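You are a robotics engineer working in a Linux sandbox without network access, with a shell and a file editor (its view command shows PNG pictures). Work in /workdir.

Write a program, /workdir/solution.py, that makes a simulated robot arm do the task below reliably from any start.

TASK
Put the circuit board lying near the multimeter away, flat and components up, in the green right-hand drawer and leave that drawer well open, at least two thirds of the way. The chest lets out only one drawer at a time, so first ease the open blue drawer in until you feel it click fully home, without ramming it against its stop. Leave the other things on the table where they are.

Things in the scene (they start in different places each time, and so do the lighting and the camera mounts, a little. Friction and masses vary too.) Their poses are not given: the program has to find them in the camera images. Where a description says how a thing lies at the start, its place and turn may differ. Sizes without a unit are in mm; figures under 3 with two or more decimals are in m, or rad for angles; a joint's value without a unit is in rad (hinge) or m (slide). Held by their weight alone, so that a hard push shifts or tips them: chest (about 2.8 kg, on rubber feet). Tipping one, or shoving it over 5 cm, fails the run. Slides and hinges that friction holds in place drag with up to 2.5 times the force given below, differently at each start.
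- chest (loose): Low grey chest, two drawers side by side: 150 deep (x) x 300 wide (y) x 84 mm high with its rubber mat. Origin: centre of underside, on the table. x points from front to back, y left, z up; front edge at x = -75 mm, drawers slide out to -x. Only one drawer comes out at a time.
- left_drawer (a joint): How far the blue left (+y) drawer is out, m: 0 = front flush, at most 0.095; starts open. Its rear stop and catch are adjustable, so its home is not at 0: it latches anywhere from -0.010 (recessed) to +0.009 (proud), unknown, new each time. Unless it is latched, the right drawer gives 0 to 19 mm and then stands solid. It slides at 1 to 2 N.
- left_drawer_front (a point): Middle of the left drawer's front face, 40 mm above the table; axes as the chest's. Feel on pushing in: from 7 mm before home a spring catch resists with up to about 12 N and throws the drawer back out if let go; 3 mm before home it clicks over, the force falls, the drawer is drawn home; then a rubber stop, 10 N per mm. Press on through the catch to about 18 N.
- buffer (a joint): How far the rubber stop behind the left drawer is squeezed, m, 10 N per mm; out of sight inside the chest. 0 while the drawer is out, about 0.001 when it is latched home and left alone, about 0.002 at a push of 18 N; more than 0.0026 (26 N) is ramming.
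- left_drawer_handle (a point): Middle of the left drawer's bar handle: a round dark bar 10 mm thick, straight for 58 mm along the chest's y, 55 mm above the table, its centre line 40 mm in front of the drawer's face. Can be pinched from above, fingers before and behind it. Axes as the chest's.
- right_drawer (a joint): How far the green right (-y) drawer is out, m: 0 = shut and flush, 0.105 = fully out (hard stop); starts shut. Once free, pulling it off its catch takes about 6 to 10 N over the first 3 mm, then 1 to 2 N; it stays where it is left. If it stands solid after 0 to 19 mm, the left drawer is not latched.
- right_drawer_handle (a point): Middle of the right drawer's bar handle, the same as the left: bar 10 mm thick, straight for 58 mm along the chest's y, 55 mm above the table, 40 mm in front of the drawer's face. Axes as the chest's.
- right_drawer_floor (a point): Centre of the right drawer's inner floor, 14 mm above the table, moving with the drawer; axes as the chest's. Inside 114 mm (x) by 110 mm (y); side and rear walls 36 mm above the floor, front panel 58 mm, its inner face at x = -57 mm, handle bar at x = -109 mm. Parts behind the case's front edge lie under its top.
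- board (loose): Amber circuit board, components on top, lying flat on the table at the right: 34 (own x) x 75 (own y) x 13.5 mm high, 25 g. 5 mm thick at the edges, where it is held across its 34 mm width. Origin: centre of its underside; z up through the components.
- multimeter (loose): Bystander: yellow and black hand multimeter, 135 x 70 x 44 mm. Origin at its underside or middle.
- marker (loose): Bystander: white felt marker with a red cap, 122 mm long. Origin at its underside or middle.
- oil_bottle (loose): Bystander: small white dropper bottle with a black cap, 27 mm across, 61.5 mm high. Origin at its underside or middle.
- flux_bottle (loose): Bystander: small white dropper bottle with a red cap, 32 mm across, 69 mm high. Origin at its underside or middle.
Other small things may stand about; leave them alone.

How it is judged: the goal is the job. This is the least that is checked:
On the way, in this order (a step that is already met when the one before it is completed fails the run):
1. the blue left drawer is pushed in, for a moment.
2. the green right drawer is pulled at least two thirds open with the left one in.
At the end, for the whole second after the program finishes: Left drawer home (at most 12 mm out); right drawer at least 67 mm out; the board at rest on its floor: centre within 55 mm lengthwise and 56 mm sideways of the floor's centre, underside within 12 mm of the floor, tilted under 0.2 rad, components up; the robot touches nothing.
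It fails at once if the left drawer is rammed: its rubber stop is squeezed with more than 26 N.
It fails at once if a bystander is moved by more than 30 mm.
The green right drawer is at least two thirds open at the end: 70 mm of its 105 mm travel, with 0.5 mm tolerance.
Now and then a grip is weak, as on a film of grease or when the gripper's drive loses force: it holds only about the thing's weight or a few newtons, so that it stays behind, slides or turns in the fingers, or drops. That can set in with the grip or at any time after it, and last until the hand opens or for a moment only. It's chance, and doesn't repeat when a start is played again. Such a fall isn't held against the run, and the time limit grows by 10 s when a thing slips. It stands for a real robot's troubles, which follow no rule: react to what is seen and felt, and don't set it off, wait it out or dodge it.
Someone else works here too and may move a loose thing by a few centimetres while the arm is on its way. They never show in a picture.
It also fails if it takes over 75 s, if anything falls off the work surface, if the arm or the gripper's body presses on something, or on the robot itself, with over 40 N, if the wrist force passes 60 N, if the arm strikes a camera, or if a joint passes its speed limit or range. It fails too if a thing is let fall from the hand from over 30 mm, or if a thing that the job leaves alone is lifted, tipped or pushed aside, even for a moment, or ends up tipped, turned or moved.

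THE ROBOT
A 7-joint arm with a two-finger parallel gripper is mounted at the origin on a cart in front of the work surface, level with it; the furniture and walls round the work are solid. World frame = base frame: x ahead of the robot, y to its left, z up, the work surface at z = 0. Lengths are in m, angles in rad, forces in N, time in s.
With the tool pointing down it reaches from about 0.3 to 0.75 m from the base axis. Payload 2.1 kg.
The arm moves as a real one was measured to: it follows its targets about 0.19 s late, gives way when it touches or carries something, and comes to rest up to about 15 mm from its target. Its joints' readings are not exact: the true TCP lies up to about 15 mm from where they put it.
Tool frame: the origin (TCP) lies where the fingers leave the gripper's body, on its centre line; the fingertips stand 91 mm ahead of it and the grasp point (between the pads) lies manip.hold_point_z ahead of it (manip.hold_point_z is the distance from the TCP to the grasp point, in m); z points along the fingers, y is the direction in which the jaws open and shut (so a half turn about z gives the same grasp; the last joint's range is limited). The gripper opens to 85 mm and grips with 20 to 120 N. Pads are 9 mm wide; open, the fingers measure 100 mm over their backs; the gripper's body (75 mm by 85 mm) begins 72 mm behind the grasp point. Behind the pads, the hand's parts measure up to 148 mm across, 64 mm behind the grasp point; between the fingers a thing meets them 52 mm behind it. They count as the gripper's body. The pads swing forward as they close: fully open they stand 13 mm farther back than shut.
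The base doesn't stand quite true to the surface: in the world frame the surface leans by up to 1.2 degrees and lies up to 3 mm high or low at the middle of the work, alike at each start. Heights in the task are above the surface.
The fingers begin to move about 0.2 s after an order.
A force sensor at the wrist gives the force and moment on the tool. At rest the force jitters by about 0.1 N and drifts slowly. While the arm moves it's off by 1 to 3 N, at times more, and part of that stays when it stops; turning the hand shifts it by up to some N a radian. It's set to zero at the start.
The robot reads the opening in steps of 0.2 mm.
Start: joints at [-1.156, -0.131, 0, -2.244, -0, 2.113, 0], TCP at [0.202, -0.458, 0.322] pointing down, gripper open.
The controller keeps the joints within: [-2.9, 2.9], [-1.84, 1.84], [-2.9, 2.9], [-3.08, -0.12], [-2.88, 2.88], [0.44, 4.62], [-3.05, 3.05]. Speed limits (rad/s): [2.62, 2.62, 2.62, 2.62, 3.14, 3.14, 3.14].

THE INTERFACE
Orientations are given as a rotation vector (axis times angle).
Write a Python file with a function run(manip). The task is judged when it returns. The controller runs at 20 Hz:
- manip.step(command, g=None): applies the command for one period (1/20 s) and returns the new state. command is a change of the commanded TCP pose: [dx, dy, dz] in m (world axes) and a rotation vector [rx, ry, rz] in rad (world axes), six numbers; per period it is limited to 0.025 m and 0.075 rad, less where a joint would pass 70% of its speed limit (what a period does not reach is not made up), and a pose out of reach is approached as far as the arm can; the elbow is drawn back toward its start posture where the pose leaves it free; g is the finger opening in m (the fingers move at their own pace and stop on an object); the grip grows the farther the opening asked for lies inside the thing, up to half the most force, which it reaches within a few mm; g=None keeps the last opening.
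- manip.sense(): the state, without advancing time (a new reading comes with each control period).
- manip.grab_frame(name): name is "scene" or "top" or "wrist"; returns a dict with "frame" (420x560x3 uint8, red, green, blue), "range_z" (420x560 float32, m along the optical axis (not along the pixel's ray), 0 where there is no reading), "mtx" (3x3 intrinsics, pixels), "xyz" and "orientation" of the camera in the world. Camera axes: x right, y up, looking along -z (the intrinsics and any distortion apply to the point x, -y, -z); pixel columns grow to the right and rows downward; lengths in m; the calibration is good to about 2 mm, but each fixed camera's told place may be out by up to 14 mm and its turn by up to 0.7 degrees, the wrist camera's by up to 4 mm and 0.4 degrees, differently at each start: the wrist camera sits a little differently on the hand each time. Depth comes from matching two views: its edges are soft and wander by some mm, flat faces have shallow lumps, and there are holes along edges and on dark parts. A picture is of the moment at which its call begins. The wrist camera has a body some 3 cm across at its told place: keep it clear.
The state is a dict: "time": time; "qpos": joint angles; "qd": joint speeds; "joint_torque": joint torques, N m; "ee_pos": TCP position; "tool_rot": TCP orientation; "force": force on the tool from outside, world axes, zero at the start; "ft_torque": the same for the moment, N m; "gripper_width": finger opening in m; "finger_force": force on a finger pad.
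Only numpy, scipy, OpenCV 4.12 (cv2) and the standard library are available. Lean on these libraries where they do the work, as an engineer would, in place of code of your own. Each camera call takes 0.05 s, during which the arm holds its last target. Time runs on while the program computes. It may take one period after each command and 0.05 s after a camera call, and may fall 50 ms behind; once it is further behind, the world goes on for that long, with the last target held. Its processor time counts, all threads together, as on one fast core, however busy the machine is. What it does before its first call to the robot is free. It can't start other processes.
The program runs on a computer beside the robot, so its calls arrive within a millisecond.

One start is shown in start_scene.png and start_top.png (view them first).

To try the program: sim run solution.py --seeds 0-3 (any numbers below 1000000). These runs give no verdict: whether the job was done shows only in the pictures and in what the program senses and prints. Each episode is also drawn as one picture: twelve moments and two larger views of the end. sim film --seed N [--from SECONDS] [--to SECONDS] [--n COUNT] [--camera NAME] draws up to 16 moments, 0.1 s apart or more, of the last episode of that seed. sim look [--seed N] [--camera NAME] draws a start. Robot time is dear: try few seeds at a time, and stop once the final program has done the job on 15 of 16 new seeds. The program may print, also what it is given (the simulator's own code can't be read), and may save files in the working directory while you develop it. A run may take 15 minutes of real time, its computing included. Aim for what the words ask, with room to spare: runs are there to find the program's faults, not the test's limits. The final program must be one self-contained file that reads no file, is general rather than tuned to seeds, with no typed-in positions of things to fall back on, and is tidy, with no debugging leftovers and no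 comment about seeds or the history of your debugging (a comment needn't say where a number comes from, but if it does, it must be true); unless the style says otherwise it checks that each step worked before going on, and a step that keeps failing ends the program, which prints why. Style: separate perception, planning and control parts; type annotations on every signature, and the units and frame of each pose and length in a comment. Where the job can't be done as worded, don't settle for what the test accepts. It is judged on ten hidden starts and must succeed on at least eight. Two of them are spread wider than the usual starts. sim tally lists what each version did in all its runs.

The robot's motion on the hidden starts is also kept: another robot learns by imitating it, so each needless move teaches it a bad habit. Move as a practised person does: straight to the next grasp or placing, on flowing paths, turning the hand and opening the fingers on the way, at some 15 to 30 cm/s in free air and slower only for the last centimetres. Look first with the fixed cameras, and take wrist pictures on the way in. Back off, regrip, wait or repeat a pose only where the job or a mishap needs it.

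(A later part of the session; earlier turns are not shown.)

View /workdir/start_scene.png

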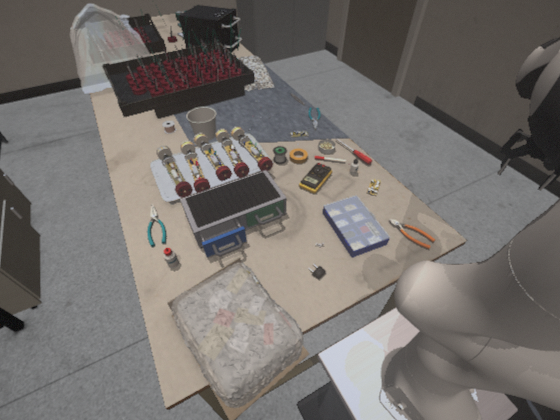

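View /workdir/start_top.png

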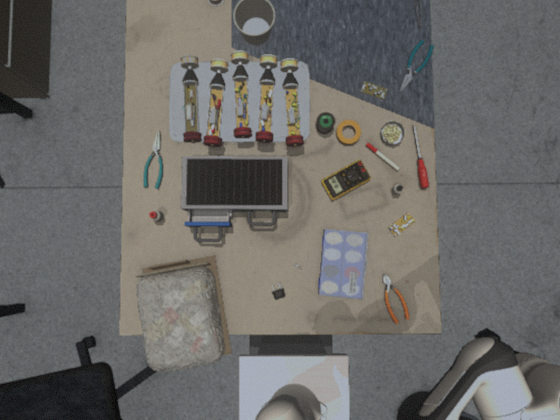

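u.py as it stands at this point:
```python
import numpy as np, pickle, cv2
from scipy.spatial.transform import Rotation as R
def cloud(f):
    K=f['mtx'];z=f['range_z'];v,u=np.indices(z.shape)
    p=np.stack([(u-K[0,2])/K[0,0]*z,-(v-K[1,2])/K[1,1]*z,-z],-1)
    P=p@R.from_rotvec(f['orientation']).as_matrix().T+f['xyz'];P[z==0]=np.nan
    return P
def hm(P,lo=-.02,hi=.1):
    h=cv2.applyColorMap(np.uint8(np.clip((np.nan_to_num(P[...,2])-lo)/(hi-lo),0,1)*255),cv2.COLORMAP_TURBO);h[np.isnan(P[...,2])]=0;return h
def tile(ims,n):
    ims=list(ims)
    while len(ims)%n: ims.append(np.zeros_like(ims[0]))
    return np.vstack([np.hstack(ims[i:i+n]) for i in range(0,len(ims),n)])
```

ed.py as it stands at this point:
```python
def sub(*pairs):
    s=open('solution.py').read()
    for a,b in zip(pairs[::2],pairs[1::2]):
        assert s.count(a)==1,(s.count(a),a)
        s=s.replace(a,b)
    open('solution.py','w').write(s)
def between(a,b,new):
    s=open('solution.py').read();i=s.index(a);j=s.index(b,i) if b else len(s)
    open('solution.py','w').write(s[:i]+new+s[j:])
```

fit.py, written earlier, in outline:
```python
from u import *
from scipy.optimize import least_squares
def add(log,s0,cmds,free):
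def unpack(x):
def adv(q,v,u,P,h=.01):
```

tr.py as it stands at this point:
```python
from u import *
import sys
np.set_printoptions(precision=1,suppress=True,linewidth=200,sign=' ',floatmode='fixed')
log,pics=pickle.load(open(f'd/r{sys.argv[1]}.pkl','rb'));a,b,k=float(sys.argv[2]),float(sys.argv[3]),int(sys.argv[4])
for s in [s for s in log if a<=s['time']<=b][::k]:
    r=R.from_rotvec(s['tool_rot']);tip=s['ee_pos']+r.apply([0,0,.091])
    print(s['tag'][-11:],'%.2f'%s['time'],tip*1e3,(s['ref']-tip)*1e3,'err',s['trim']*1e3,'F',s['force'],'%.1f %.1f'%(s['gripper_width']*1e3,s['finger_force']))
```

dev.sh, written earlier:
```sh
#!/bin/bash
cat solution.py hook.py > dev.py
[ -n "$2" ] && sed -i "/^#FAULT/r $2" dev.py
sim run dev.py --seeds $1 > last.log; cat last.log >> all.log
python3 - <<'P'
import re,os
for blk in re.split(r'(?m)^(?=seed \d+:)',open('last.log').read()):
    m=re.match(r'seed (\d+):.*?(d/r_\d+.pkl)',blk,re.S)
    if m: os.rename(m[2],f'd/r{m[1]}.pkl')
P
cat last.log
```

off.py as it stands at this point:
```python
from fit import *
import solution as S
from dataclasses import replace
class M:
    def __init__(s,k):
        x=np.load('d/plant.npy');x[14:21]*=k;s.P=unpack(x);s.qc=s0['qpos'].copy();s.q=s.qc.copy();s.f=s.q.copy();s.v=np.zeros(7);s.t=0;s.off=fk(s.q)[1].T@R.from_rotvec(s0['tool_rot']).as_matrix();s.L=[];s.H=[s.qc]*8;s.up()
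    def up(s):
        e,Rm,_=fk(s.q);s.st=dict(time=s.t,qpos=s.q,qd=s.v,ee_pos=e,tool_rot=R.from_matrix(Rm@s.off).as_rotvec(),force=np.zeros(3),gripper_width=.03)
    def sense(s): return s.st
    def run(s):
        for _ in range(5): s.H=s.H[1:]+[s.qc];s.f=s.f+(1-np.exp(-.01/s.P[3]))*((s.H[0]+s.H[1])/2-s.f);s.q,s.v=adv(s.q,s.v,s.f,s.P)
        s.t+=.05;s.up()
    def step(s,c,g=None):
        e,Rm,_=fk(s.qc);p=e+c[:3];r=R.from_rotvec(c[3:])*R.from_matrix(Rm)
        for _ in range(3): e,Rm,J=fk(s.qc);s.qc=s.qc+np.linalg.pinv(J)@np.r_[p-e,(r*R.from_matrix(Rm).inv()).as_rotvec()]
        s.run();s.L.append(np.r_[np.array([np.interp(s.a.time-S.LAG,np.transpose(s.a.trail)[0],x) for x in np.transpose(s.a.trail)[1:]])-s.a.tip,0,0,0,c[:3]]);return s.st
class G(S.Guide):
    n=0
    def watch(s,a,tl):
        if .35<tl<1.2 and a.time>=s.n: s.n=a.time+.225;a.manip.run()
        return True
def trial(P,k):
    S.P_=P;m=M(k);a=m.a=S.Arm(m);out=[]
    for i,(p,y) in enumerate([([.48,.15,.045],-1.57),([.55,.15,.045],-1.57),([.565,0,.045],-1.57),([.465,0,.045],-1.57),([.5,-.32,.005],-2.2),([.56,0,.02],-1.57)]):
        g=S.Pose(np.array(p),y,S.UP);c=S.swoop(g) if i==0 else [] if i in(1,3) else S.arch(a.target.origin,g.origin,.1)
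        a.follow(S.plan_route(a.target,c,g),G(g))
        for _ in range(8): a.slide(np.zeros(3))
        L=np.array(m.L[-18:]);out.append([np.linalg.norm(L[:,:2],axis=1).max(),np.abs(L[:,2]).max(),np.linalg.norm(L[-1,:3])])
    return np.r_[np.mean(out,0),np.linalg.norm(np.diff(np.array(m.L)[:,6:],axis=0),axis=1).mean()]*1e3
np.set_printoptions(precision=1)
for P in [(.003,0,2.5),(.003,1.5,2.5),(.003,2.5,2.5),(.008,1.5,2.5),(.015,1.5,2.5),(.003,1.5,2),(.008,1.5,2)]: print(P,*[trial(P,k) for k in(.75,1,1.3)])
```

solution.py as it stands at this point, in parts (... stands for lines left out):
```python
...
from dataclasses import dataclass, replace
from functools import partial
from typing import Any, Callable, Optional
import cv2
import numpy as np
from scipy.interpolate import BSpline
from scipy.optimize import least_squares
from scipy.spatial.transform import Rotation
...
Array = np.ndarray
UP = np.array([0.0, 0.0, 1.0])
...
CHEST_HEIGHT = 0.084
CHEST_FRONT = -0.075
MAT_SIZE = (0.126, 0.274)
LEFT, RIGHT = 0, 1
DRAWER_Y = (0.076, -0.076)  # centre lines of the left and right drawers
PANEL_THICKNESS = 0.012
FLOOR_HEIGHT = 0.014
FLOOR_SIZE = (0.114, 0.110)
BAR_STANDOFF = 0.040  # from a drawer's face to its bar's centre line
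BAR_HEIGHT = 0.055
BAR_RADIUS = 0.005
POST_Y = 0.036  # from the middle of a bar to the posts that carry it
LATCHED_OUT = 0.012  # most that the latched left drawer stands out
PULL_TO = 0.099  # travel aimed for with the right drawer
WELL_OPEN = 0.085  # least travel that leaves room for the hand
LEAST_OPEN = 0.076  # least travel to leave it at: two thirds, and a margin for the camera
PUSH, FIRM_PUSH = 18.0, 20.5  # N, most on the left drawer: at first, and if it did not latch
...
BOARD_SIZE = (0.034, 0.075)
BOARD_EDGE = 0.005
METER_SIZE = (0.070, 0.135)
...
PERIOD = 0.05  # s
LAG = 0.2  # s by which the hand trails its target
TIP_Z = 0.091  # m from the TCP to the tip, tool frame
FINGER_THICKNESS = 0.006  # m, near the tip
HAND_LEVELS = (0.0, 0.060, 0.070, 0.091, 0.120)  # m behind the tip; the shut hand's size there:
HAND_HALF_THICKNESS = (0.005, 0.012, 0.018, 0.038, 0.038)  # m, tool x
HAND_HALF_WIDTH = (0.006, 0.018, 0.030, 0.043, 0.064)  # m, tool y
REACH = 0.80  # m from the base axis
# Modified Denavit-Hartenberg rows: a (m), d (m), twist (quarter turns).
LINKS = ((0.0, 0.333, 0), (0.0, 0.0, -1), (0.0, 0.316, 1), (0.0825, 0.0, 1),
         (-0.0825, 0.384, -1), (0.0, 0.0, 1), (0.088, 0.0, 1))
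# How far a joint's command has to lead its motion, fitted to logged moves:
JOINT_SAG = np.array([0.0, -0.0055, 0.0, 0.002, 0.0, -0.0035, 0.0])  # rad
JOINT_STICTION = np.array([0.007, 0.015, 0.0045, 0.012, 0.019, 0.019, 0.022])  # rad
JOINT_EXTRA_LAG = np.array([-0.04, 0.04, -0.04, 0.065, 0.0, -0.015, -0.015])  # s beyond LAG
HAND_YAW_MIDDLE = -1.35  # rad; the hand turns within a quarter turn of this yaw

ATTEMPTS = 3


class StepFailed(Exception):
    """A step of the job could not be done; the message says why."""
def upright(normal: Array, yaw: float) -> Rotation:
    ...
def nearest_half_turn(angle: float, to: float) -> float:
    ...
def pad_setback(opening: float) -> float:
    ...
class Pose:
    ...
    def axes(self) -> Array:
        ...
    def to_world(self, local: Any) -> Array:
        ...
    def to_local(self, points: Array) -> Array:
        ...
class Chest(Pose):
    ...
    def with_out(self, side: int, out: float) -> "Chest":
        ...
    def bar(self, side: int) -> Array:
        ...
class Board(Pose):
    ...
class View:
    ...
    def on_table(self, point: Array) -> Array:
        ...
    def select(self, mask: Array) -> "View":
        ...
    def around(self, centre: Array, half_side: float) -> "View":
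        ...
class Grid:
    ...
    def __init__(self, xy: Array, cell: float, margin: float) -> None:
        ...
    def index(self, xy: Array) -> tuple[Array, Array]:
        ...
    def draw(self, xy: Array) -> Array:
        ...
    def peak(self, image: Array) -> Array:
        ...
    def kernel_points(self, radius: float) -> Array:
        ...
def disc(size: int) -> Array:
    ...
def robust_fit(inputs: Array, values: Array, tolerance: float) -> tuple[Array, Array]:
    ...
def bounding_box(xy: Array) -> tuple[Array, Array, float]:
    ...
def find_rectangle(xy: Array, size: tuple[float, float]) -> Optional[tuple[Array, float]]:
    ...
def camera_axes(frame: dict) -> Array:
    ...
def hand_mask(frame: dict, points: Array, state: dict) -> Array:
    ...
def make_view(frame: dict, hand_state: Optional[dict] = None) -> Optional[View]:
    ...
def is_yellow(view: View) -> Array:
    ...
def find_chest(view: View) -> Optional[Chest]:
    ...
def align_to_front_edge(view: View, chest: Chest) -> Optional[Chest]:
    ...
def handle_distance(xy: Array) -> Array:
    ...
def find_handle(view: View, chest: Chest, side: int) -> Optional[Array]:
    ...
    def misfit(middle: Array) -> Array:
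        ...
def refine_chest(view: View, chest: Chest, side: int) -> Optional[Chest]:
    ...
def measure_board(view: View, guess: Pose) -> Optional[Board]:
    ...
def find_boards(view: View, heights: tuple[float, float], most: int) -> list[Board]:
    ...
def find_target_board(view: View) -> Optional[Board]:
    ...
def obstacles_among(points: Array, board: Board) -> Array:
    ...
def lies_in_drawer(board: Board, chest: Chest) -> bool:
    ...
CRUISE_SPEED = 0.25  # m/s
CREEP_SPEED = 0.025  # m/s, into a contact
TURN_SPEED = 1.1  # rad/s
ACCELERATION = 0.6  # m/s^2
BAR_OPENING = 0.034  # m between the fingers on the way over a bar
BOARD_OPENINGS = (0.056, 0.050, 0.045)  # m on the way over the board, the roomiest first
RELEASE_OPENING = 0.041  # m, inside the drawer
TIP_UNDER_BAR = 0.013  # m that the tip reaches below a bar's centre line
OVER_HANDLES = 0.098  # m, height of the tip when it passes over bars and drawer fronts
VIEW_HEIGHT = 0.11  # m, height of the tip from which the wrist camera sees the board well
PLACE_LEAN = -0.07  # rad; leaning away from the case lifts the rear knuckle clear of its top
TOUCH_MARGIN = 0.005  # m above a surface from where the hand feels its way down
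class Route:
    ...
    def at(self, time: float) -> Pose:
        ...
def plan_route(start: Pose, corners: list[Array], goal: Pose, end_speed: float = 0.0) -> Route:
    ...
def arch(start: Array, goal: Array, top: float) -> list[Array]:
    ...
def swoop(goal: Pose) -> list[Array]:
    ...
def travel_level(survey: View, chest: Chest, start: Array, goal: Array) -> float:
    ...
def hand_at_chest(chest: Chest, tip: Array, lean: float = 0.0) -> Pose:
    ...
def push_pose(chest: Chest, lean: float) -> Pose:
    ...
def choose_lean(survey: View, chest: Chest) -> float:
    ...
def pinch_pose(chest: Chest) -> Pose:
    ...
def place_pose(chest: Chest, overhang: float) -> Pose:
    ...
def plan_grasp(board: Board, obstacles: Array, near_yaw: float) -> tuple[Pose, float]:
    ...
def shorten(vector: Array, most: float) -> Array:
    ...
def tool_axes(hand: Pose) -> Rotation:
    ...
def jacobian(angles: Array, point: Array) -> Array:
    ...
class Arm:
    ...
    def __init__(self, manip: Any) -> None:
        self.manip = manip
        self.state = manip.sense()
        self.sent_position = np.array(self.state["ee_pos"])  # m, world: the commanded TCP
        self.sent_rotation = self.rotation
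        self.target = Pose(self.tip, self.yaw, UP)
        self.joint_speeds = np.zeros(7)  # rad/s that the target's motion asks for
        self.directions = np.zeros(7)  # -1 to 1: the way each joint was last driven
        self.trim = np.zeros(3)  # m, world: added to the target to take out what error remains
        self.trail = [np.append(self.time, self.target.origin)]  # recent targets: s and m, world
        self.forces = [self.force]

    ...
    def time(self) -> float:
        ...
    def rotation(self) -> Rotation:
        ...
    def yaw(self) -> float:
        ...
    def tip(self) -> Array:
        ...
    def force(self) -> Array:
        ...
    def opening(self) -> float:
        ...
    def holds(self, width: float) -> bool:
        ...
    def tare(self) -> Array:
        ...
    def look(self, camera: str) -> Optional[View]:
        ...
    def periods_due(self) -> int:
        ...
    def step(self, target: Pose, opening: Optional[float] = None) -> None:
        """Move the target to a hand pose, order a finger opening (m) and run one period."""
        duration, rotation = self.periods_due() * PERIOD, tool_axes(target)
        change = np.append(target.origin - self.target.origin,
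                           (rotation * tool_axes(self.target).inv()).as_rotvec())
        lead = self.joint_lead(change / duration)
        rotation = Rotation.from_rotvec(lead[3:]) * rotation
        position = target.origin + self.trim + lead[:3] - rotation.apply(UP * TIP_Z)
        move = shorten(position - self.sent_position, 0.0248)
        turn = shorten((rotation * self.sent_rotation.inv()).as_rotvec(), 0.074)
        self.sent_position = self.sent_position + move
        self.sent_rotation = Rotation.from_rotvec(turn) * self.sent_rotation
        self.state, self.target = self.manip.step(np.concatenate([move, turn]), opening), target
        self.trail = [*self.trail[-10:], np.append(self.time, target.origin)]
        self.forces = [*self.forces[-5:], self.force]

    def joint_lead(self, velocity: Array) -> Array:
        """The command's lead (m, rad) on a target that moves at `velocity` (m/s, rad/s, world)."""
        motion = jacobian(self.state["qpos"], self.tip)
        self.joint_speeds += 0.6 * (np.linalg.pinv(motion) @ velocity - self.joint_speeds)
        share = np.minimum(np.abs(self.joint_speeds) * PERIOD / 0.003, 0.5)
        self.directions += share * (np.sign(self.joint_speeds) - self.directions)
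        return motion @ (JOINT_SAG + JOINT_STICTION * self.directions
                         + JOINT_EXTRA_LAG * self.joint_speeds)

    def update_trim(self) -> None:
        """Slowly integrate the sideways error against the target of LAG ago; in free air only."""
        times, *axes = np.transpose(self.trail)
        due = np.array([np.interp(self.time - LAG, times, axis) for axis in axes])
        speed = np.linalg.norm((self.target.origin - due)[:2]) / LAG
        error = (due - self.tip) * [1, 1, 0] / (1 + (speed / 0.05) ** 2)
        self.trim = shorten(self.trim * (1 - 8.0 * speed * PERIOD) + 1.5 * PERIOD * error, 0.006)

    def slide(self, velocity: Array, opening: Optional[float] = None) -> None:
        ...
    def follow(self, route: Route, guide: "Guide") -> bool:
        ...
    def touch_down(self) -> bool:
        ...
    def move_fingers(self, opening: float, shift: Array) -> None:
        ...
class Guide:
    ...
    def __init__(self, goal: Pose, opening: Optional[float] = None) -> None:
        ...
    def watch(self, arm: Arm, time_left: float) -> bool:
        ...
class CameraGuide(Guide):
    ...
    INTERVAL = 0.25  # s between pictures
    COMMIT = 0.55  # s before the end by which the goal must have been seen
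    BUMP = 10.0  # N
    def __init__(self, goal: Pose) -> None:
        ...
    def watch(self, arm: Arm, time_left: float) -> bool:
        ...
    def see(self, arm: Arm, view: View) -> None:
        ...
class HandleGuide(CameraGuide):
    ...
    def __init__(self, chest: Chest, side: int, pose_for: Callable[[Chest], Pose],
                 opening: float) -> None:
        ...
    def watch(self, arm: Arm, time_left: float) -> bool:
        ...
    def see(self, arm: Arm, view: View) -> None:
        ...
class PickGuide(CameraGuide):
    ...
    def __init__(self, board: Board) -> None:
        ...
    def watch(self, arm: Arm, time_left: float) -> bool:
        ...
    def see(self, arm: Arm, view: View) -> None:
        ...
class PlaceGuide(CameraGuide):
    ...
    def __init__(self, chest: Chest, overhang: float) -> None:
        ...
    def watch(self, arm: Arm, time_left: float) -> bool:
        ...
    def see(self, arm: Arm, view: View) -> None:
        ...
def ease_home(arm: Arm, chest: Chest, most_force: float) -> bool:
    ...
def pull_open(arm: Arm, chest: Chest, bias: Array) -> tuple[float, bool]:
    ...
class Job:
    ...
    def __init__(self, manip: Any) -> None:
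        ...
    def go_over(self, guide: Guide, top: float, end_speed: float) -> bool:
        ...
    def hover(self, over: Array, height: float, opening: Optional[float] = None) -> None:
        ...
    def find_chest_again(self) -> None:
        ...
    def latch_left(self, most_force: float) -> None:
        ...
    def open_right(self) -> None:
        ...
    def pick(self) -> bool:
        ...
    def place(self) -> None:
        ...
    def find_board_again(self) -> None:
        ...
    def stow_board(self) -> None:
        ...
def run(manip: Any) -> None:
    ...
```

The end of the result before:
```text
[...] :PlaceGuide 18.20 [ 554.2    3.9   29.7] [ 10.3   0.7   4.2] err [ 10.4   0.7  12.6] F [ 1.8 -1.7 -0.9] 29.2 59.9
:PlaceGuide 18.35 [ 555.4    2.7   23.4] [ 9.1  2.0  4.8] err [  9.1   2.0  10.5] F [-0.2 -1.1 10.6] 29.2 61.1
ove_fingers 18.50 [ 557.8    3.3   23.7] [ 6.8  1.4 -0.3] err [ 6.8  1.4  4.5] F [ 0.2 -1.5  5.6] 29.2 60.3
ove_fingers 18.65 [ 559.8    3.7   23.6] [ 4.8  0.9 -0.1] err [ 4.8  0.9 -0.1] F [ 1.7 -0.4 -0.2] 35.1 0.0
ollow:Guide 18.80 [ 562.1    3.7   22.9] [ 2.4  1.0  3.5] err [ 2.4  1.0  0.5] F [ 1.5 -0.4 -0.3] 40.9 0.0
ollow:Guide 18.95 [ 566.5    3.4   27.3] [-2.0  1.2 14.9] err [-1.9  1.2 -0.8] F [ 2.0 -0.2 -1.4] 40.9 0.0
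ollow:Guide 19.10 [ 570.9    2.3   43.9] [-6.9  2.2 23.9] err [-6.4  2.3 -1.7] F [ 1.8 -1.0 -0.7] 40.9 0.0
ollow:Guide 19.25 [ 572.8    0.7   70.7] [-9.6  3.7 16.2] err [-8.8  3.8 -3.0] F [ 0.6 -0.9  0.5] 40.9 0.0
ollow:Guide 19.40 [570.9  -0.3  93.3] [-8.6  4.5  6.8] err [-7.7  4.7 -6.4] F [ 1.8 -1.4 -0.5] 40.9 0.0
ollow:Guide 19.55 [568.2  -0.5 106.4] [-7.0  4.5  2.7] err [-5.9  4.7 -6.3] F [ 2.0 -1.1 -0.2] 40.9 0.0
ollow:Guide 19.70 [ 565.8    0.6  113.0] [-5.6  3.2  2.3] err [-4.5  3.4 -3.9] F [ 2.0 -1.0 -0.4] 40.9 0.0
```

```bash
cd /workdir; cp d/r0.pkl d/fit2.pkl; cat > fit2.py <<'E'
from u import *
from scipy.optimize import least_squares
exec(open('idn.py').read().split('A=[]')[0])
segs=[]
def Jf(q):
    e,Rm,J=fk(q);J=J.copy();J[:3]-=np.cross(J[3:].T,.1008*Rm[:,2]).T;return J
def Mq(q):
    Rm=np.eye(3);p=np.zeros(3);Z=[];O=[];M=np.zeros((7,7))
    com=[(0,0,-.05),(0,-.03,0),(.03,.04,-.066),(-.053,.104,.027),(-.012,.04,-.04),(.06,-.014,-.01),(0,0,.12)]
    for (a,d,al),t,m,c in zip(DH,q,[4.97,.65,3.2,3.6,1.2,1.67,1.9],com):
        p=p+Rm[:,0]*a;Rm=Rm@R.from_euler('XZ',[al*np.pi/2,t]).as_matrix();p=p+Rm[:,2]*d;Z.append(Rm[:,2]);O.append(p)
        J=np.cross(Z,p+Rm@c-np.array(O));n=len(Z);M[:n,:n]+=m*J@J.T+m*.006*np.array(Z)@np.array(Z).T
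    return M
def add(log,s0,cmds,free):
    off=fk(s0['qpos'])[1].T@R.from_rotvec(s0['tool_rot']).as_matrix()
    T=np.array([s['time'] for s in log]);Q=np.array([s['qpos'] for s in log]);QD=np.array([s['qd'] for s in log]);C=[]
    for i,(p,r) in enumerate(cmds):
        q=np.array([np.interp(T[i]+.2,T,c) for c in Q.T])
        for _ in range(3):
            e,Rm,J=fk(q);q=q+np.linalg.pinv(J)@np.r_[p-e,(r*R.from_matrix(Rm@off).inv()).as_rotvec()]
        C.append(q)
    C=np.array(C);JJ=np.array([Jf(q) for q in Q]);MM=np.array([Mq(q) for q in Q])
    for a,b in free:
        for t0 in np.arange(a,b-1.49,.75):
            i=np.searchsorted(T,t0-1e-6);t=T[i]+.05*np.arange(-3,31);k=np.clip(np.searchsorted(T,t+1e-6)-1,0,None)
            segs.append((Q[i],QD[i],C[k],np.array([np.interp(t[4:],T,c) for c in Q.T]).T,JJ[k],MM[k]))
for fn,fr in(('fit0',[(1.3,4.8),(7.5,9.6),(11.4,14.9),(15.6,18.9)]),('fit1',[(1.1,4.6),(7.1,9.5),(11.5,14.5),(15.2,18.2)]),('fit2',[(1.2,4.2),(7.4,9.65),(11.7,15),(15.6,18.3),(18.6,19.75)])):
    log,pics=pickle.load(open(f'd/{fn}.pkl','rb'));s0=pics[0][1];p=s0['ee_pos'].copy();r=R.from_rotvec(s0['tool_rot']);cm=[]
    for s in log: p=p+s['c'][:3];r=R.from_rotvec(s['c'][3:])*r;cm.append((p,r))
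    add(log,s0,cm,fr)
log,pics=pickle.load(open('d/ex1.pkl','rb'));add(log,s0,[(s['cp'],R.from_rotvec(s['cr'])) for s in log],[(1.5,10)])
Q0,V0,C,Y,JJ,MM=map(np.array,zip(*segs))
TT=np.einsum('nkai,nkaj->nkij',JJ[:,:,:3],JJ[:,:,:3]);RR=np.einsum('nkai,nkaj->nkij',JJ[:,:,3:],JJ[:,:,3:])
JT=JJ.copy();JT[:,:,:3]+=np.cross(JJ[:,:,3:],[0,0,-.19],axisa=2,axisc=2);JT[:,:,3:]*=.15
KQ=np.diag([40,30,50,25,35,25,10.]);I=np.eye(7)
def sim(x,h=.01):
    kx,kr,dx,dr,dl,ms,ar=x[:7];Dq=np.diag(x[7:14]);F=np.abs(x[14:21]);o=x[21:28]
    q=Q0.copy();v=V0.copy();out=[]
    for k in range(4,34):
        K=KQ+kx*TT[:,k]+kr*RR[:,k];D=Dq+dx*TT[:,k]+dr*RR[:,k];M=abs(ms)*MM[:,k]+abs(ar)*I
        for j in range(5):
            z=5*k+j-abs(dl)*100;n=int(z);u=C[:,n//5]*(1-z+n)+C[:,min((n+1)//5,33)]*(z-n)
            rhs=M@v[...,None]+h*(K@(u-q)[...,None]-o[:,None]);w=v
            for _ in range(4): w=np.linalg.solve(M+h*(D+(F/np.sqrt(w*w+.003**2))[...,None]*I),rhs)[...,0]
            v=w;q=q+h*v
        out.append(q)
    return np.einsum('nkaj,nkj->nka',JT[:,4:],np.stack(out,1)-Y)
if __name__=='__main__':
    x=np.r_[500,15,37,2,.065,1,.05,4,6,5,5,3,2,1,[.8]*7,[0]*7]
    r=least_squares(lambda x:np.r_[sim(x).ravel(),.01*x[21:]],x,x_scale=np.r_[np.abs(x[:21]),[.3]*7],max_nfev=25)
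    print(r.x.reshape(4,7),sim(r.x).std((0,1)));np.save('d/plant2.npy',r.x)
    K=KQ+r.x[0]*TT[3,20]+r.x[1]*RR[3,20];print('tip stiffness',1/np.diag(JT[3,20,:3]@np.linalg.inv(K)@JT[3,20,:3].T))
E
time OPENBLAS_NUM_THREADS=1 python3 fit2.py
```

```text
[[376.8178  14.1076  36.3064   1.9124   0.0914   0.9753   0.0451]
 [  6.5161   7.1563   5.9715   5.6652   3.3039   2.5047   1.3292]
 [  0.7173   1.127    0.5105   0.8519   0.9357   0.626    0.3918]
 [ -0.1036  -0.9489   0.2705   0.5787   0.0903   0.1595  -0.0789]] [0.0005 0.0004 0.0005 0.0002 0.0002 0.0002]
tip stiffness [349.6623 358.8831 496.1161]

real	0m11.699s
user	0m11.372s
sys	0m0.160s
```

```bash
cd /workdir; python3 - <<'E'
from ed import *
between("# How far a joint's command",'HAND_YAW_MIDDLE =','''# The arm's give and drag, from a model that matches logged moves:
FLANGE_Z = -0.101  # m, tool frame: where the hand's springs act
HAND_STIFFNESS = np.diag([380.0] * 3 + [14.0] * 3)  # N/m and N m/rad
JOINT_STIFFNESS = np.diag([40.0, 30.0, 50.0, 25.0, 35.0, 25.0, 10.0])  # N m/rad
JOINT_FRICTION = np.array([0.72, 1.13, 0.51, 0.85, 0.94, 0.63, 0.39])  # N m
JOINT_BIAS = np.array([-0.10, -0.95, 0.27, 0.58, 0.09, 0.16, -0.08])  # N m
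''')
between('    def joint_lead','    def update_trim','''    def joint_lead(self, change: Array) -> Array:
        """The command's lead on a target that has just moved by `change` (both m and rad, world)."""
        motion = jacobian(self.state["qpos"], self.tip)
        at_flange = jacobian(self.state["qpos"], self.state["ee_pos"] + self.rotation.apply(UP * FLANGE_Z))
        stiffness = JOINT_STIFFNESS + at_flange.T @ HAND_STIFFNESS @ at_flange
        turns = np.linalg.pinv(motion) @ change  # rad
        self.directions += np.minimum(np.abs(turns) / P_[0], 0.6) * (np.sign(turns) - self.directions)
        return motion @ np.linalg.solve(stiffness, JOINT_BIAS + P_[2] * JOINT_FRICTION * self.directions)

''')
sub('''        self.joint_speeds = np.zeros(7)  # rad/s that the target's motion asks for
''','','duration, rotation = self.periods_due() * PERIOD, tool_axes(target)','rotation = tool_axes(target)','change / duration','change','+ 1.5 * PERIOD * error','+ P_[1] * PERIOD * error')
s=open('off.py').read().replace('from fit import','from fit2 import')
s=s.replace("x=np.load('d/plant.npy');x[14:21]*=k;s.P=unpack(x)","x=np.load('d/plant2.npy');x[14:21]*=k;s.x=x").replace('[s.qc]*8','[s.qc]*10')
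i=s.index("        for _ in range(5): s.H");j=s.index("        s.t+=.05")
s=s[:i]+'''        x=s.x;J=Jf(s.q);T=J[:3].T@J[:3];Rr=J[3:].T@J[3:];K=KQ+x[0]*T+x[1]*Rr;D=np.diag(x[7:14])+x[2]*T+x[3]*Rr;Mm=x[5]*Mq(s.q)+x[6]*I
        for _ in range(5):
            s.H=s.H[1:]+[s.qc];rhs=Mm@s.v+.01*(K@(s.H[0]-s.q)-x[21:]);w=s.v
            for _ in range(4): w=np.linalg.solve(Mm+.01*(D+np.diag(x[14:21]/np.sqrt(w*w+9e-6))),rhs)
            s.v=w;s.q=s.q+.01*w
'''+s[j:]
s=s.replace("        for _ in range(3): e,Rm,J=fk(s.qc)","        s.qc=s.qc+.04*(s0['qpos']-s.qc)\n        for _ in range(3): e,Rm,J=fk(s.qc)")
s=s[:s.index('for P in')]+"for P in [(.003,0,0),(.003,0,1),(.001,0,1),(.008,0,1),(.003,1,1),(.003,2,1),(.002,1,.9),(.002,1,1.1)]: print(P,*[trial(P,k) for k in(.75,1,1.3)])\n"
open('off.py','w').write(s)
E
OPENBLAS_NUM_THREADS=1 python3 off.py
```

```text
(0.003, 0, 0) [7.2 6.4 4.4 1.6] [8.2 7.4 5.8 1.6] [9.7 8.6 7.4 1.6]
(0.003, 0, 1) [5.7 4.1 4.5 1.8] [6.1 3.5 4.5 1.8] [6.7 4.4 4.7 1.8]
(0.001, 0, 1) [5.6 4.  4.3 1.9] [5.9 3.5 4.2 1.9] [6.9 4.3 4.5 1.9]
(0.008, 0, 1) [5.7 4.1 4.6 1.7] [6.1 3.6 4.6 1.7] [6.6 4.5 4.7 1.7]
(0.003, 1, 1) [5.6 4.1 3.8 1.8] [5.8 3.6 3.6 1.8] [6.5 4.4 3.7 1.8]
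(0.003, 2, 1) [5.5 4.1 3.6 1.8] [5.7 3.6 3.1 1.8] [6.6 4.3 3.3 1.8]
(0.002, 1, 0.9) [5.4 3.8 3.4 1.8] [5.9 3.6 3.3 1.8] [6.8 4.8 3.5 1.8]
(0.002, 1, 1.1) [5.6 4.3 4.3 1.9] [5.8 3.8 3.8 1.9] [6.4 3.9 3.8 1.9]
```

```bash
cd /workdir; python3 - <<'E'
from ed import *
sub('''        turns = np.linalg.pinv(motion) @ change  # rad
''','''        swing = P_[3] * self.state["qd"] * PERIOD  # rad; of this, only the elbow's free swing is kept
        turns = swing + np.linalg.pinv(motion) @ (change - motion @ swing)  # rad
''','* [1, 1, 0] /','* [1, 1, P_[4]] /','(speed / 0.05)','(speed / P_[5])')
s=open('off.py').read()
s=s.replace("L=np.array(m.L[-18:]);","L=np.array(m.L[-15:]);")
s=s[:s.index('for P in')]+"for P in [(.002,0,1,0,0,.05),(.002,0,1,1,0,.05),(.002,2,1,1,0,.05),(.002,2,1,1,1,.05),(.002,2,1,1,1,.12),(.002,3,.9,1,1,.08),(.002,2,.9,1,.5,.08)]: print(P,*[trial(P,k) for k in(.75,1,1.3)])\n"
open('off.py','w').write(s)
E
OPENBLAS_NUM_THREADS=1 python3 off.py
```

```text
(0.002, 0, 1, 0, 0, 0.05) [4.6 4.  4.4 1.8] [5.3 3.4 4.4 1.8] [5.8 3.5 4.6 1.8]
(0.002, 0, 1, 1, 0, 0.05) [4.2 3.8 2.3 1.9] [4.8 3.2 2.9 1.9] [5.6 3.6 3.9 1.9]
(0.002, 2, 1, 1, 0, 0.05) [4.4 3.8 2.6 1.9] [4.8 3.4 2.4 1.9] [5.5 3.6 2.6 1.9]
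(0.002, 2, 1, 1, 1, 0.05) [4.4 4.2 2.5 1.9] [4.9 4.  2.4 1.9] [5.6 4.2 2.7 1.9]
(0.002, 2, 1, 1, 1, 0.12) [4.7 4.3 2.7 1.9] [5.1 4.2 2.4 1.9] [5.7 4.5 2.5 1.9]
(0.002, 3, 0.9, 1, 1, 0.08) [5.1 4.4 3.  1.9] [5.3 4.6 2.2 1.9] [5.9 5.  2.4 1.9]
(0.002, 2, 0.9, 1, 0.5, 0.08) [4.6 3.9 2.4 1.9] [5.2 3.7 2.2 1.9] [5.8 3.9 2.6 1.9]
```

```bash
cd /workdir; python3 - <<'E'
from ed import *
sub('P_[0]','0.002','P_[1]','1.5','P_[2] * ','','P_[3] * ','','P_[4]','0','P_[5]','0.05')
E
./dev.sh 0 | grep -v '   refine\|   find'; python3 tr.py 0 3.2 30 3 | grep -v ease_home
```

```text
seed 0: ran (21.55 s)
  peaks (forces smoothed over 0.04 s; joint_speed as a share of its limit): {'wrist_N': 16.64, 'joint_speed': 0.27}
  printed:
    Done: the board lies in the open green drawer.
    0.05-3.85 follow:HandleGuide True w 0 ff 0
    3.85-6.90 ease_home True w -0 ff 7.4
    6.90-9.35 follow:HandleGuide True w 0.034 ff 0
    9.35-9.75 move_fingers None w 0.0063 ff 52.5
    9.75-11.25 pull_open [0.09893 False] w 0.0058 ff 59.3
    11.25-11.60 move_fingers None w 0.0267 ff 0
    11.60-14.45 follow:PickGuide True w 0.0559 ff 0
    14.45-15.00 touch_down True w 0.0559 ff 4.5
    15.00-15.45 move_fingers None w 0.0299 ff 60.4
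    15.45-18.30 follow:PlaceGuide True w 0.0299 ff 60.4
    18.30-18.75 touch_down True w 0.0299 ff 60.8
    18.75-19.00 move_fingers None w 0.0357 ff 0
    19.00-20.10 follow:Guide True w 0.0409 ff 0
    20.15-20.15    lies_in_drawer True
    d/r_48437358.pkl
seed 0 drawn, picture: /workdir/pics/film_33_0.png
1 run
HandleGuide 3.20 [ 482.9  131.6  122.1] [  3.0  11.5 -19.0] err [ 3.8  0.4 -0.8] F [ 1.3 -0.5  0.0] 0.0 0.0
HandleGuide 3.40 [ 483.0  144.0   99.2] [  2.3   0.3 -20.8] err [ 2.8 -0.3 -3.0] F [ 1.3 -0.7  0.6] 0.0 0.0
HandleGuide 3.60 [ 484.0  141.9   74.5] [  0.9   3.2 -11.6] err [ 1.2  2.6 -0.7] F [ 1.2 -0.8 -1.5] 0.0 0.0
HandleGuide 3.75 [ 484.7  142.3   61.9] [-0.0  3.6 -6.4] err [ 0.2  2.8  1.1] F [ 2.0 -0.9 -0.8] 0.0 0.0
HandleGuide 7.05 [ 563.5  145.9   53.5] [32.4 -0.3 -2.6] err [34.6 -0.4 -2.8] F [-13.2  -1.6   7.4] -0.0 7.7
HandleGuide 7.20 [ 563.1  146.0   53.4] [17.3 -0.3 -1.6] err [32.8 -0.4 -2.6] F [-9.1 -1.2  6.2] -0.0 5.8
HandleGuide 7.35 [ 561.7  146.3   53.3] [-1.6 -0.4 -0.2] err [18.7 -0.6 -1.4] F [-0.6 -1.9  2.3] -0.0 1.5
HandleGuide 7.50 [ 559.7  147.3   52.7] [-7.1 -1.3  1.5] err [ 0.4 -1.3  0.4] F [ 1.8 -0.8 -0.0] 0.0 0.0
HandleGuide 7.65 [ 554.3  147.7   54.1] [-2.0 -1.7 11.8] err [-1.6 -1.7  0.1] F [ 1.0 -1.0 -1.1] 0.0 0.0
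HandleGuide 7.80 [ 554.5  148.0   65.4] [-2.2 -2.4 23.6] err [-2.2 -2.0  0.5] F [ 2.0  0.0 -1.0] 0.0 0.0
HandleGuide 7.95 [ 555.4  145.2   86.4] [-2.2 -7.4 17.0] err [-3.0  0.5  2.6] F [ 1.7  0.1  0.5] 0.0 0.0
HandleGuide 8.10 [ 556.5  135.1  105.1] [ -1.5 -16.4   2.4] err [-3.4  2.6 -1.7] F [ 1.9  0.1  1.2] 20.9 0.0
HandleGuide 8.30 [ 558.4  105.9  111.3] [ -0.1 -19.8  -3.8] err [-2.4  3.3 -3.8] F [ 2.5 -1.1  0.1] 34.0 0.0
HandleGuide 8.45 [ 560.3   71.6  108.9] [  2.9 -33.4  -1.4] err [-0.7  2.1 -1.4] F [ 0.5 -0.4  0.2] 34.0 0.0
HandleGuide 8.65 [ 563.8   23.1  107.7] [  2.4 -12.5  -4.5] err [ 0.3  5.8 -0.2] F [ 1.8 -3.7 -1.1] 34.0 0.0
HandleGuide 8.85 [ 565.7    1.3  101.0] [  1.7   1.1 -18.1] err [ 1.0  5.8 -1.4] F [ 1.3 -1.3 -0.1] 34.0 0.0
HandleGuide 9.05 [566.0  -0.1  79.7] [  1.8   1.9 -10.7] err [ 1.5  2.3 -2.0] F [ 1.1 -1.7 -0.2] 34.0 0.0
HandleGuide 9.20 [566.0  -0.2  64.5] [ 2.2  1.7 -7.4] err [ 1.9  1.9  1.2] F [ 2.1 -1.5 -0.8] 34.0 0.0
HandleGuide 9.35 [566.1  -0.2  54.4] [ 2.2  1.7 -2.9] err [ 2.1  1.7  2.6] F [ 2.3 -0.8 -0.6] 34.0 0.0
ove_fingers 9.50 [566.3  -0.0  49.5] [ 2.1  1.5  1.6] err [ 2.1  1.5  2.0] F [ 1.6 -0.9 -0.6] 34.0 0.0
ove_fingers 9.65 [ 566.5    0.3   48.8] [ 1.9  1.2  2.3] err [ 1.9  1.2  2.3] F [ 1.9 -1.2  0.0] 20.5 0.0
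pull_open 9.80 [ 569.5    0.5   49.3] [-1.2  1.1  1.9] err [-1.2  1.1  1.9] F [ 0.2 -1.4  3.5] 5.8 60.0
pull_open 9.95 [ 569.4    0.5   49.4] [-7.3  1.1  1.8] err [-1.0  1.1  1.7] F [ 4.2 -1.2 -1.7] 5.8 59.4
pull_open 10.10 [ 569.3    0.5   49.4] [-14.7   1.1   1.9] err [-7.2  1.1  1.8] F [ 6.9 -1.4 -2.8] 5.8 59.3
pull_open 10.25 [ 569.1    0.7   49.3] [-21.9   1.0   1.9] err [-14.4   1.0   1.9] F [ 8.7 -1.6 -3.5] 5.8 59.3
pull_open 10.40 [ 562.6    0.7   49.2] [-22.9   1.1   2.0] err [-15.4   1.0   2.0] F [ 3.9 -2.3  0.9] 5.8 59.7
pull_open 10.55 [ 549.4    0.6   49.3] [-21.0   1.3   2.1] err [-9.7  1.2  2.0] F [ 4.8 -2.8 -1.3] 5.8 59.5
pull_open 10.70 [ 536.2    0.5   49.2] [-28.1   1.6   2.2] err [-7.8  1.4  2.1] F [ 5.9 -2.7 -0.4] 5.8 59.5
pull_open 10.85 [ 519.1    0.4   49.2] [-30.4   1.8   2.4] err [-11.0   1.6   2.3] F [ 4.5 -3.2 -2.3] 5.8 59.5
pull_open 11.00 [ 500.1    0.4   49.1] [-25.7   2.0   2.5] err [-11.4   1.9   2.4] F [ 4.9 -2.7 -2.8] 5.8 59.4
pull_open 11.15 [ 483.6    0.3   49.1] [-18.3   2.1   2.6] err [-9.2  2.0  2.5] F [ 3.4 -2.4 -3.4] 5.8 59.4
ove_fingers 11.30 [ 471.7    0.3   49.1] [-11.0   2.2   2.6] err [-6.4  2.2  2.6] F [ 3.2 -3.2 -2.9] 5.8 59.3
ove_fingers 11.45 [ 467.4    0.3   49.1] [-0.8  2.2  2.6] err [-6.8  2.2  2.7] F [ 2.4 -3.0 -1.7] 5.8 59.5
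ove_fingers 11.60 [ 468.4    0.9   49.8] [ 2.2  1.6  1.8] err [-1.8  1.6  1.9] F [ 1.5 -0.7 -0.3] 26.7 0.0
w:PickGuide 11.75 [ 471.4    1.4   52.1] [-0.7  1.0  2.6] err [-0.7  1.0 -0.4] F [ 2.2 -1.3 -0.2] 34.0 0.0
w:PickGuide 11.90 [ 472.1    1.5   55.8] [-1.4  0.9 14.6] err [-1.4  0.9 -1.2] F [ 2.3 -1.2 -1.2] 34.0 0.0
w:PickGuide 12.05 [ 473.0    1.5   69.4] [-2.3  0.1 22.6] err [-2.4  1.0  1.0] F [ 1.8 -0.3 -1.8] 34.0 0.0
w:PickGuide 12.20 [ 475.1    0.7   90.7] [-2.9 -9.9 14.7] err [-4.3  0.9  1.3] F [ 2.2 -0.8  0.9] 34.0 0.0
w:PickGuide 12.35 [476.1  -9.3 108.2] [ -0.6 -26.5   4.4] err [-4.0  0.0 -2.8] F [ 2.4  1.2 -0.1] 34.0 0.0
w:PickGuide 12.50 [478.1 -36.8 116.0] [  2.1 -35.8  -2.8] err [-2.6  1.0 -3.4] F [ 1.6  1.3 -0.1] 34.0 0.0
w:PickGuide 12.65 [480.3 -75.7 116.8] [  4.7 -34.1  -3.5] err [-0.0  3.1 -3.5] F [ 2.3 -0.7  0.4] 34.0 0.0
w:PickGuide 12.80 [ 482.9 -115.0  115.8] [  6.8 -32.0  -2.6] err [ 2.0  5.2 -2.6] F [ 1.6 -1.0 -0.1] 34.0 0.0
w:PickGuide 12.95 [ 486.4 -152.5  115.5] [  8.0 -31.7  -2.3] err [ 3.3  5.5 -2.3] F [ 2.7 -2.8  0.7] 34.0 0.0
w:PickGuide 13.10 [ 490.4 -188.9  115.9] [  8.8 -32.5  -2.7] err [ 4.0  4.7 -2.7] F [ 3.7 -1.1 -0.8] 34.0 0.0
w:PickGuide 13.30 [ 495.9 -237.1  116.5] [  8.0 -21.5  -3.3] err [ 4.8  3.3 -3.3] F [ 4.9 -3.6 -0.9] 34.0 0.0
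w:PickGuide 13.45 [ 500.0 -270.1  115.8] [  9.1 -28.8  -9.5] err [ 5.4 -0.2 -3.2] F [ 3.3 -1.9  1.8] 34.0 0.0
w:PickGuide 13.65 [ 505.3 -305.6  105.6] [  3.2 -15.6 -20.0] err [ 4.6  0.4 -3.6] F [ 3.2 -3.6  0.1] 55.9 0.0
w:PickGuide 13.85 [ 502.6 -322.9   78.4] [  3.8  -4.1 -24.5] err [ 4.9 -1.8 -0.6] F [ 2.7 -3.7  0.4] 55.9 0.0
w:PickGuide 14.05 [ 501.9 -325.2   46.4] [ 4.5 -2.2 -9.4] err [ 4.4 -2.1  1.2] F [ 3.2 -2.7 -0.8] 55.9 0.0
w:PickGuide 14.20 [ 502.4 -323.7   29.4] [ 4.1 -4.1 -7.5] err [ 4.0 -3.8  3.4] F [ 3.8 -2.9 -0.5] 55.9 0.0
w:PickGuide 14.40 [ 503.5 -324.1   16.8] [ 3.5 -3.5 -4.1] err [ 2.9 -3.8  2.4] F [ 3.9 -3.8 -0.6] 55.9 0.0
touch_down 14.55 [ 506.1 -326.8   12.3] [ 1.2 -0.5 -3.0] err [ 0.8 -0.8  0.4] F [ 3.7 -3.3 -0.3] 55.9 0.0
touch_down 14.70 [ 509.1 -327.7    8.8] [-1.8  0.4 -3.3] err [-1.8  0.4  0.4] F [ 3.9 -3.2 -0.3] 55.9 0.0
touch_down 14.85 [ 509.9 -328.5    5.3] [-2.7  1.1 -3.5] err [-2.7  1.1  0.3] F [ 3.4 -3.4 -0.3] 55.9 0.0
touch_down 15.00 [ 510.3 -329.0    3.4] [-3.1  1.6 -5.4] err [-3.0  1.6 -1.6] F [-2.1 -0.5  8.5] 55.9 4.5
ove_fingers 15.15 [ 509.9 -329.1    3.8] [-2.8  1.6  1.1] err [-2.8  1.6 -5.7] F [ 3.4 -3.3 -0.1] 55.9 0.0
ove_fingers 15.30 [ 511.1 -329.6    5.9] [-3.9  2.2  1.2] err [-3.9  2.2 -1.0] F [ 3.8 -3.5 -0.1] 42.7 0.1
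ove_fingers 15.45 [ 511.2 -329.3    8.2] [-4.0  1.9 -1.1] err [-4.0  1.9 -1.1] F [ 3.9 -3.0 -0.2] 29.9 60.4
:PlaceGuide 15.60 [ 510.9 -329.1    8.1] [-3.7  1.7  2.0] err [-3.7  1.7 -1.0] F [ 3.8 -3.8 -0.5] 29.9 60.4
:PlaceGuide 15.75 [ 509.9 -328.7   10.1] [-2.7  1.3 15.8] err [-2.7  1.3  0.0] F [ 4.3 -3.5 -1.5] 29.9 60.4
:PlaceGuide 15.90 [ 509.4 -328.7   23.2] [-2.2  1.3 31.8] err [-2.2  1.3  2.7] F [ 4.2 -3.1 -2.1] 29.9 60.4
:PlaceGuide 16.05 [ 509.4 -328.7   50.8] [-1.6  5.2 30.9] err [-2.2  1.3  4.2] F [ 3.8 -4.7 -0.8] 29.9 60.4
:PlaceGuide 16.20 [ 512.1 -323.2   81.5] [-1.8 13.9 16.1] err [-4.2 -0.4  0.2] F [ 3.3 -4.4 -0.8] 29.9 60.4
:PlaceGuide 16.35 [ 517.8 -309.5  101.8] [-2.8 27.9  3.3] err [-7.5  0.2 -4.2] F [ 3.8 -5.0  0.6] 29.9 60.4
:PlaceGuide 16.50 [ 523.3 -281.4  107.4] [-2.1 36.6 -1.9] err [-8.4 -0.2 -2.2] F [ 3.6 -3.7  0.5] 29.9 60.4
:PlaceGuide 16.65 [ 529.9 -241.9  105.4] [-2.5 34.0  0.1] err [-8.7 -2.9  0.1] F [ 3.7 -3.2 -0.1] 29.9 60.4
:PlaceGuide 16.80 [ 536.0 -201.4  103.3] [-2.3 30.6  2.2] err [-8.6 -6.4  2.2] F [ 4.0 -1.6 -0.2] 29.9 60.4
:PlaceGuide 16.95 [ 541.1 -163.3  103.2] [-1.1 29.4  2.2] err [-7.3 -7.6  2.2] F [ 3.2 -2.8 -0.7] 29.9 60.4
:PlaceGuide 17.15 [ 547.0 -114.4  104.3] [-0.7 17.5  1.1] err [-4.9 -7.2  1.1] F [ 2.3  0.4  0.9] 29.9 60.4
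:PlaceGuide 17.30 [550.7 -80.5 104.8] [ 3.4 33.0 -0.8] err [-2.4 -4.1  0.4] F [ 0.7 -1.2 -0.3] 29.9 60.4
:PlaceGuide 17.50 [556.1 -32.5 103.0] [ 4.3 21.9 -9.0] err [-0.1 -3.2 -0.2] F [ 2.0  0.1  0.0] 29.9 60.4
:PlaceGuide 17.70 [559.5  -2.1  91.1] [  3.0   3.8 -19.6] err [ 1.9 -3.5 -1.6] F [ 0.8  0.3  0.2] 29.9 60.4
:PlaceGuide 17.85 [ 560.4    3.8   73.4] [  1.9  -1.0 -19.0] err [ 2.1 -2.2 -2.0] F [ 2.4  0.5 -0.6] 29.9 60.4
:PlaceGuide 18.00 [ 559.8    2.4   53.5] [  2.4   0.8 -11.0] err [ 2.5  0.4  0.9] F [ 1.1 -0.0 -1.0] 29.9 60.4
:PlaceGuide 18.15 [ 559.7    0.6   39.2] [ 2.5  2.7 -5.1] err [ 2.5  2.6  3.3] F [ 1.4 -1.0 -1.0] 29.9 60.4
:PlaceGuide 18.30 [ 559.7    0.9   30.9] [ 2.5  2.4 -2.5] err [ 2.5  2.3  3.3] F [ 2.6 -1.1 -0.3] 29.9 60.4
touch_down 18.45 [ 559.8    2.4   26.4] [ 2.6  0.9 -1.1] err [ 2.5  0.9  2.0] F [ 1.5 -0.8 -0.2] 29.9 60.4
touch_down 18.60 [ 560.4    2.5   23.8] [ 2.2  0.7 -2.3] err [ 2.0  0.7  1.4] F [ 1.3 -0.5  0.1] 29.9 60.4
touch_down 18.75 [ 562.3    2.3   22.3] [ 0.6  0.8 -4.5] err [ 0.3  0.9 -0.7] F [ 0.8 -1.0  2.1] 29.9 60.8
ove_fingers 18.90 [ 562.8    2.4   22.4] [ 0.1  0.8 -0.1] err [ 0.1  0.8 -4.5] F [ 0.7 -1.1  1.4] 29.9 60.7
ollow:Guide 19.05 [ 562.8    2.6   22.4] [ 0.1  0.6 -0.2] err [ 0.1  0.6 -0.2] F [ 2.1 -1.0  0.0] 40.8 0.0
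ollow:Guide 19.20 [ 562.7    3.2   22.6] [ 0.2 -0.0  6.4] err [ 0.2 -0.0 -0.4] F [ 1.8 -0.9 -0.1] 40.9 0.0
ollow:Guide 19.35 [ 561.7    3.5   28.2] [ 1.2 -0.4 21.0] err [ 1.2 -0.3  0.8] F [ 1.8 -1.1 -1.9] 40.9 0.0
ollow:Guide 19.50 [ 561.7    2.6   46.3] [  1.2   0.5  27.8] err [ 1.2  0.6  2.9] F [ 2.0 -0.6 -0.6] 40.9 0.0
ollow:Guide 19.65 [ 562.8    2.1   72.3] [  0.1   0.8  19.1] err [ 0.1  1.0  1.8] F [ 1.9 -0.1  0.4] 40.9 0.0
ollow:Guide 19.80 [ 564.0    2.6   94.3] [-1.2  0.1  9.0] err [-1.1  0.3 -2.9] F [ 1.4 -0.2  0.4] 40.9 0.0
ollow:Guide 19.95 [ 565.1    2.6  107.6] [-2.3  0.0  3.9] err [-2.3  0.2 -4.3] F [ 1.7 -1.4  0.7] 40.9 0.0
ollow:Guide 20.10 [ 564.9    2.1  114.3] [-2.2  0.3  2.7] err [-2.1  0.5 -2.9] F [ 2.1 -1.2  0.0] 40.9 0.0
```

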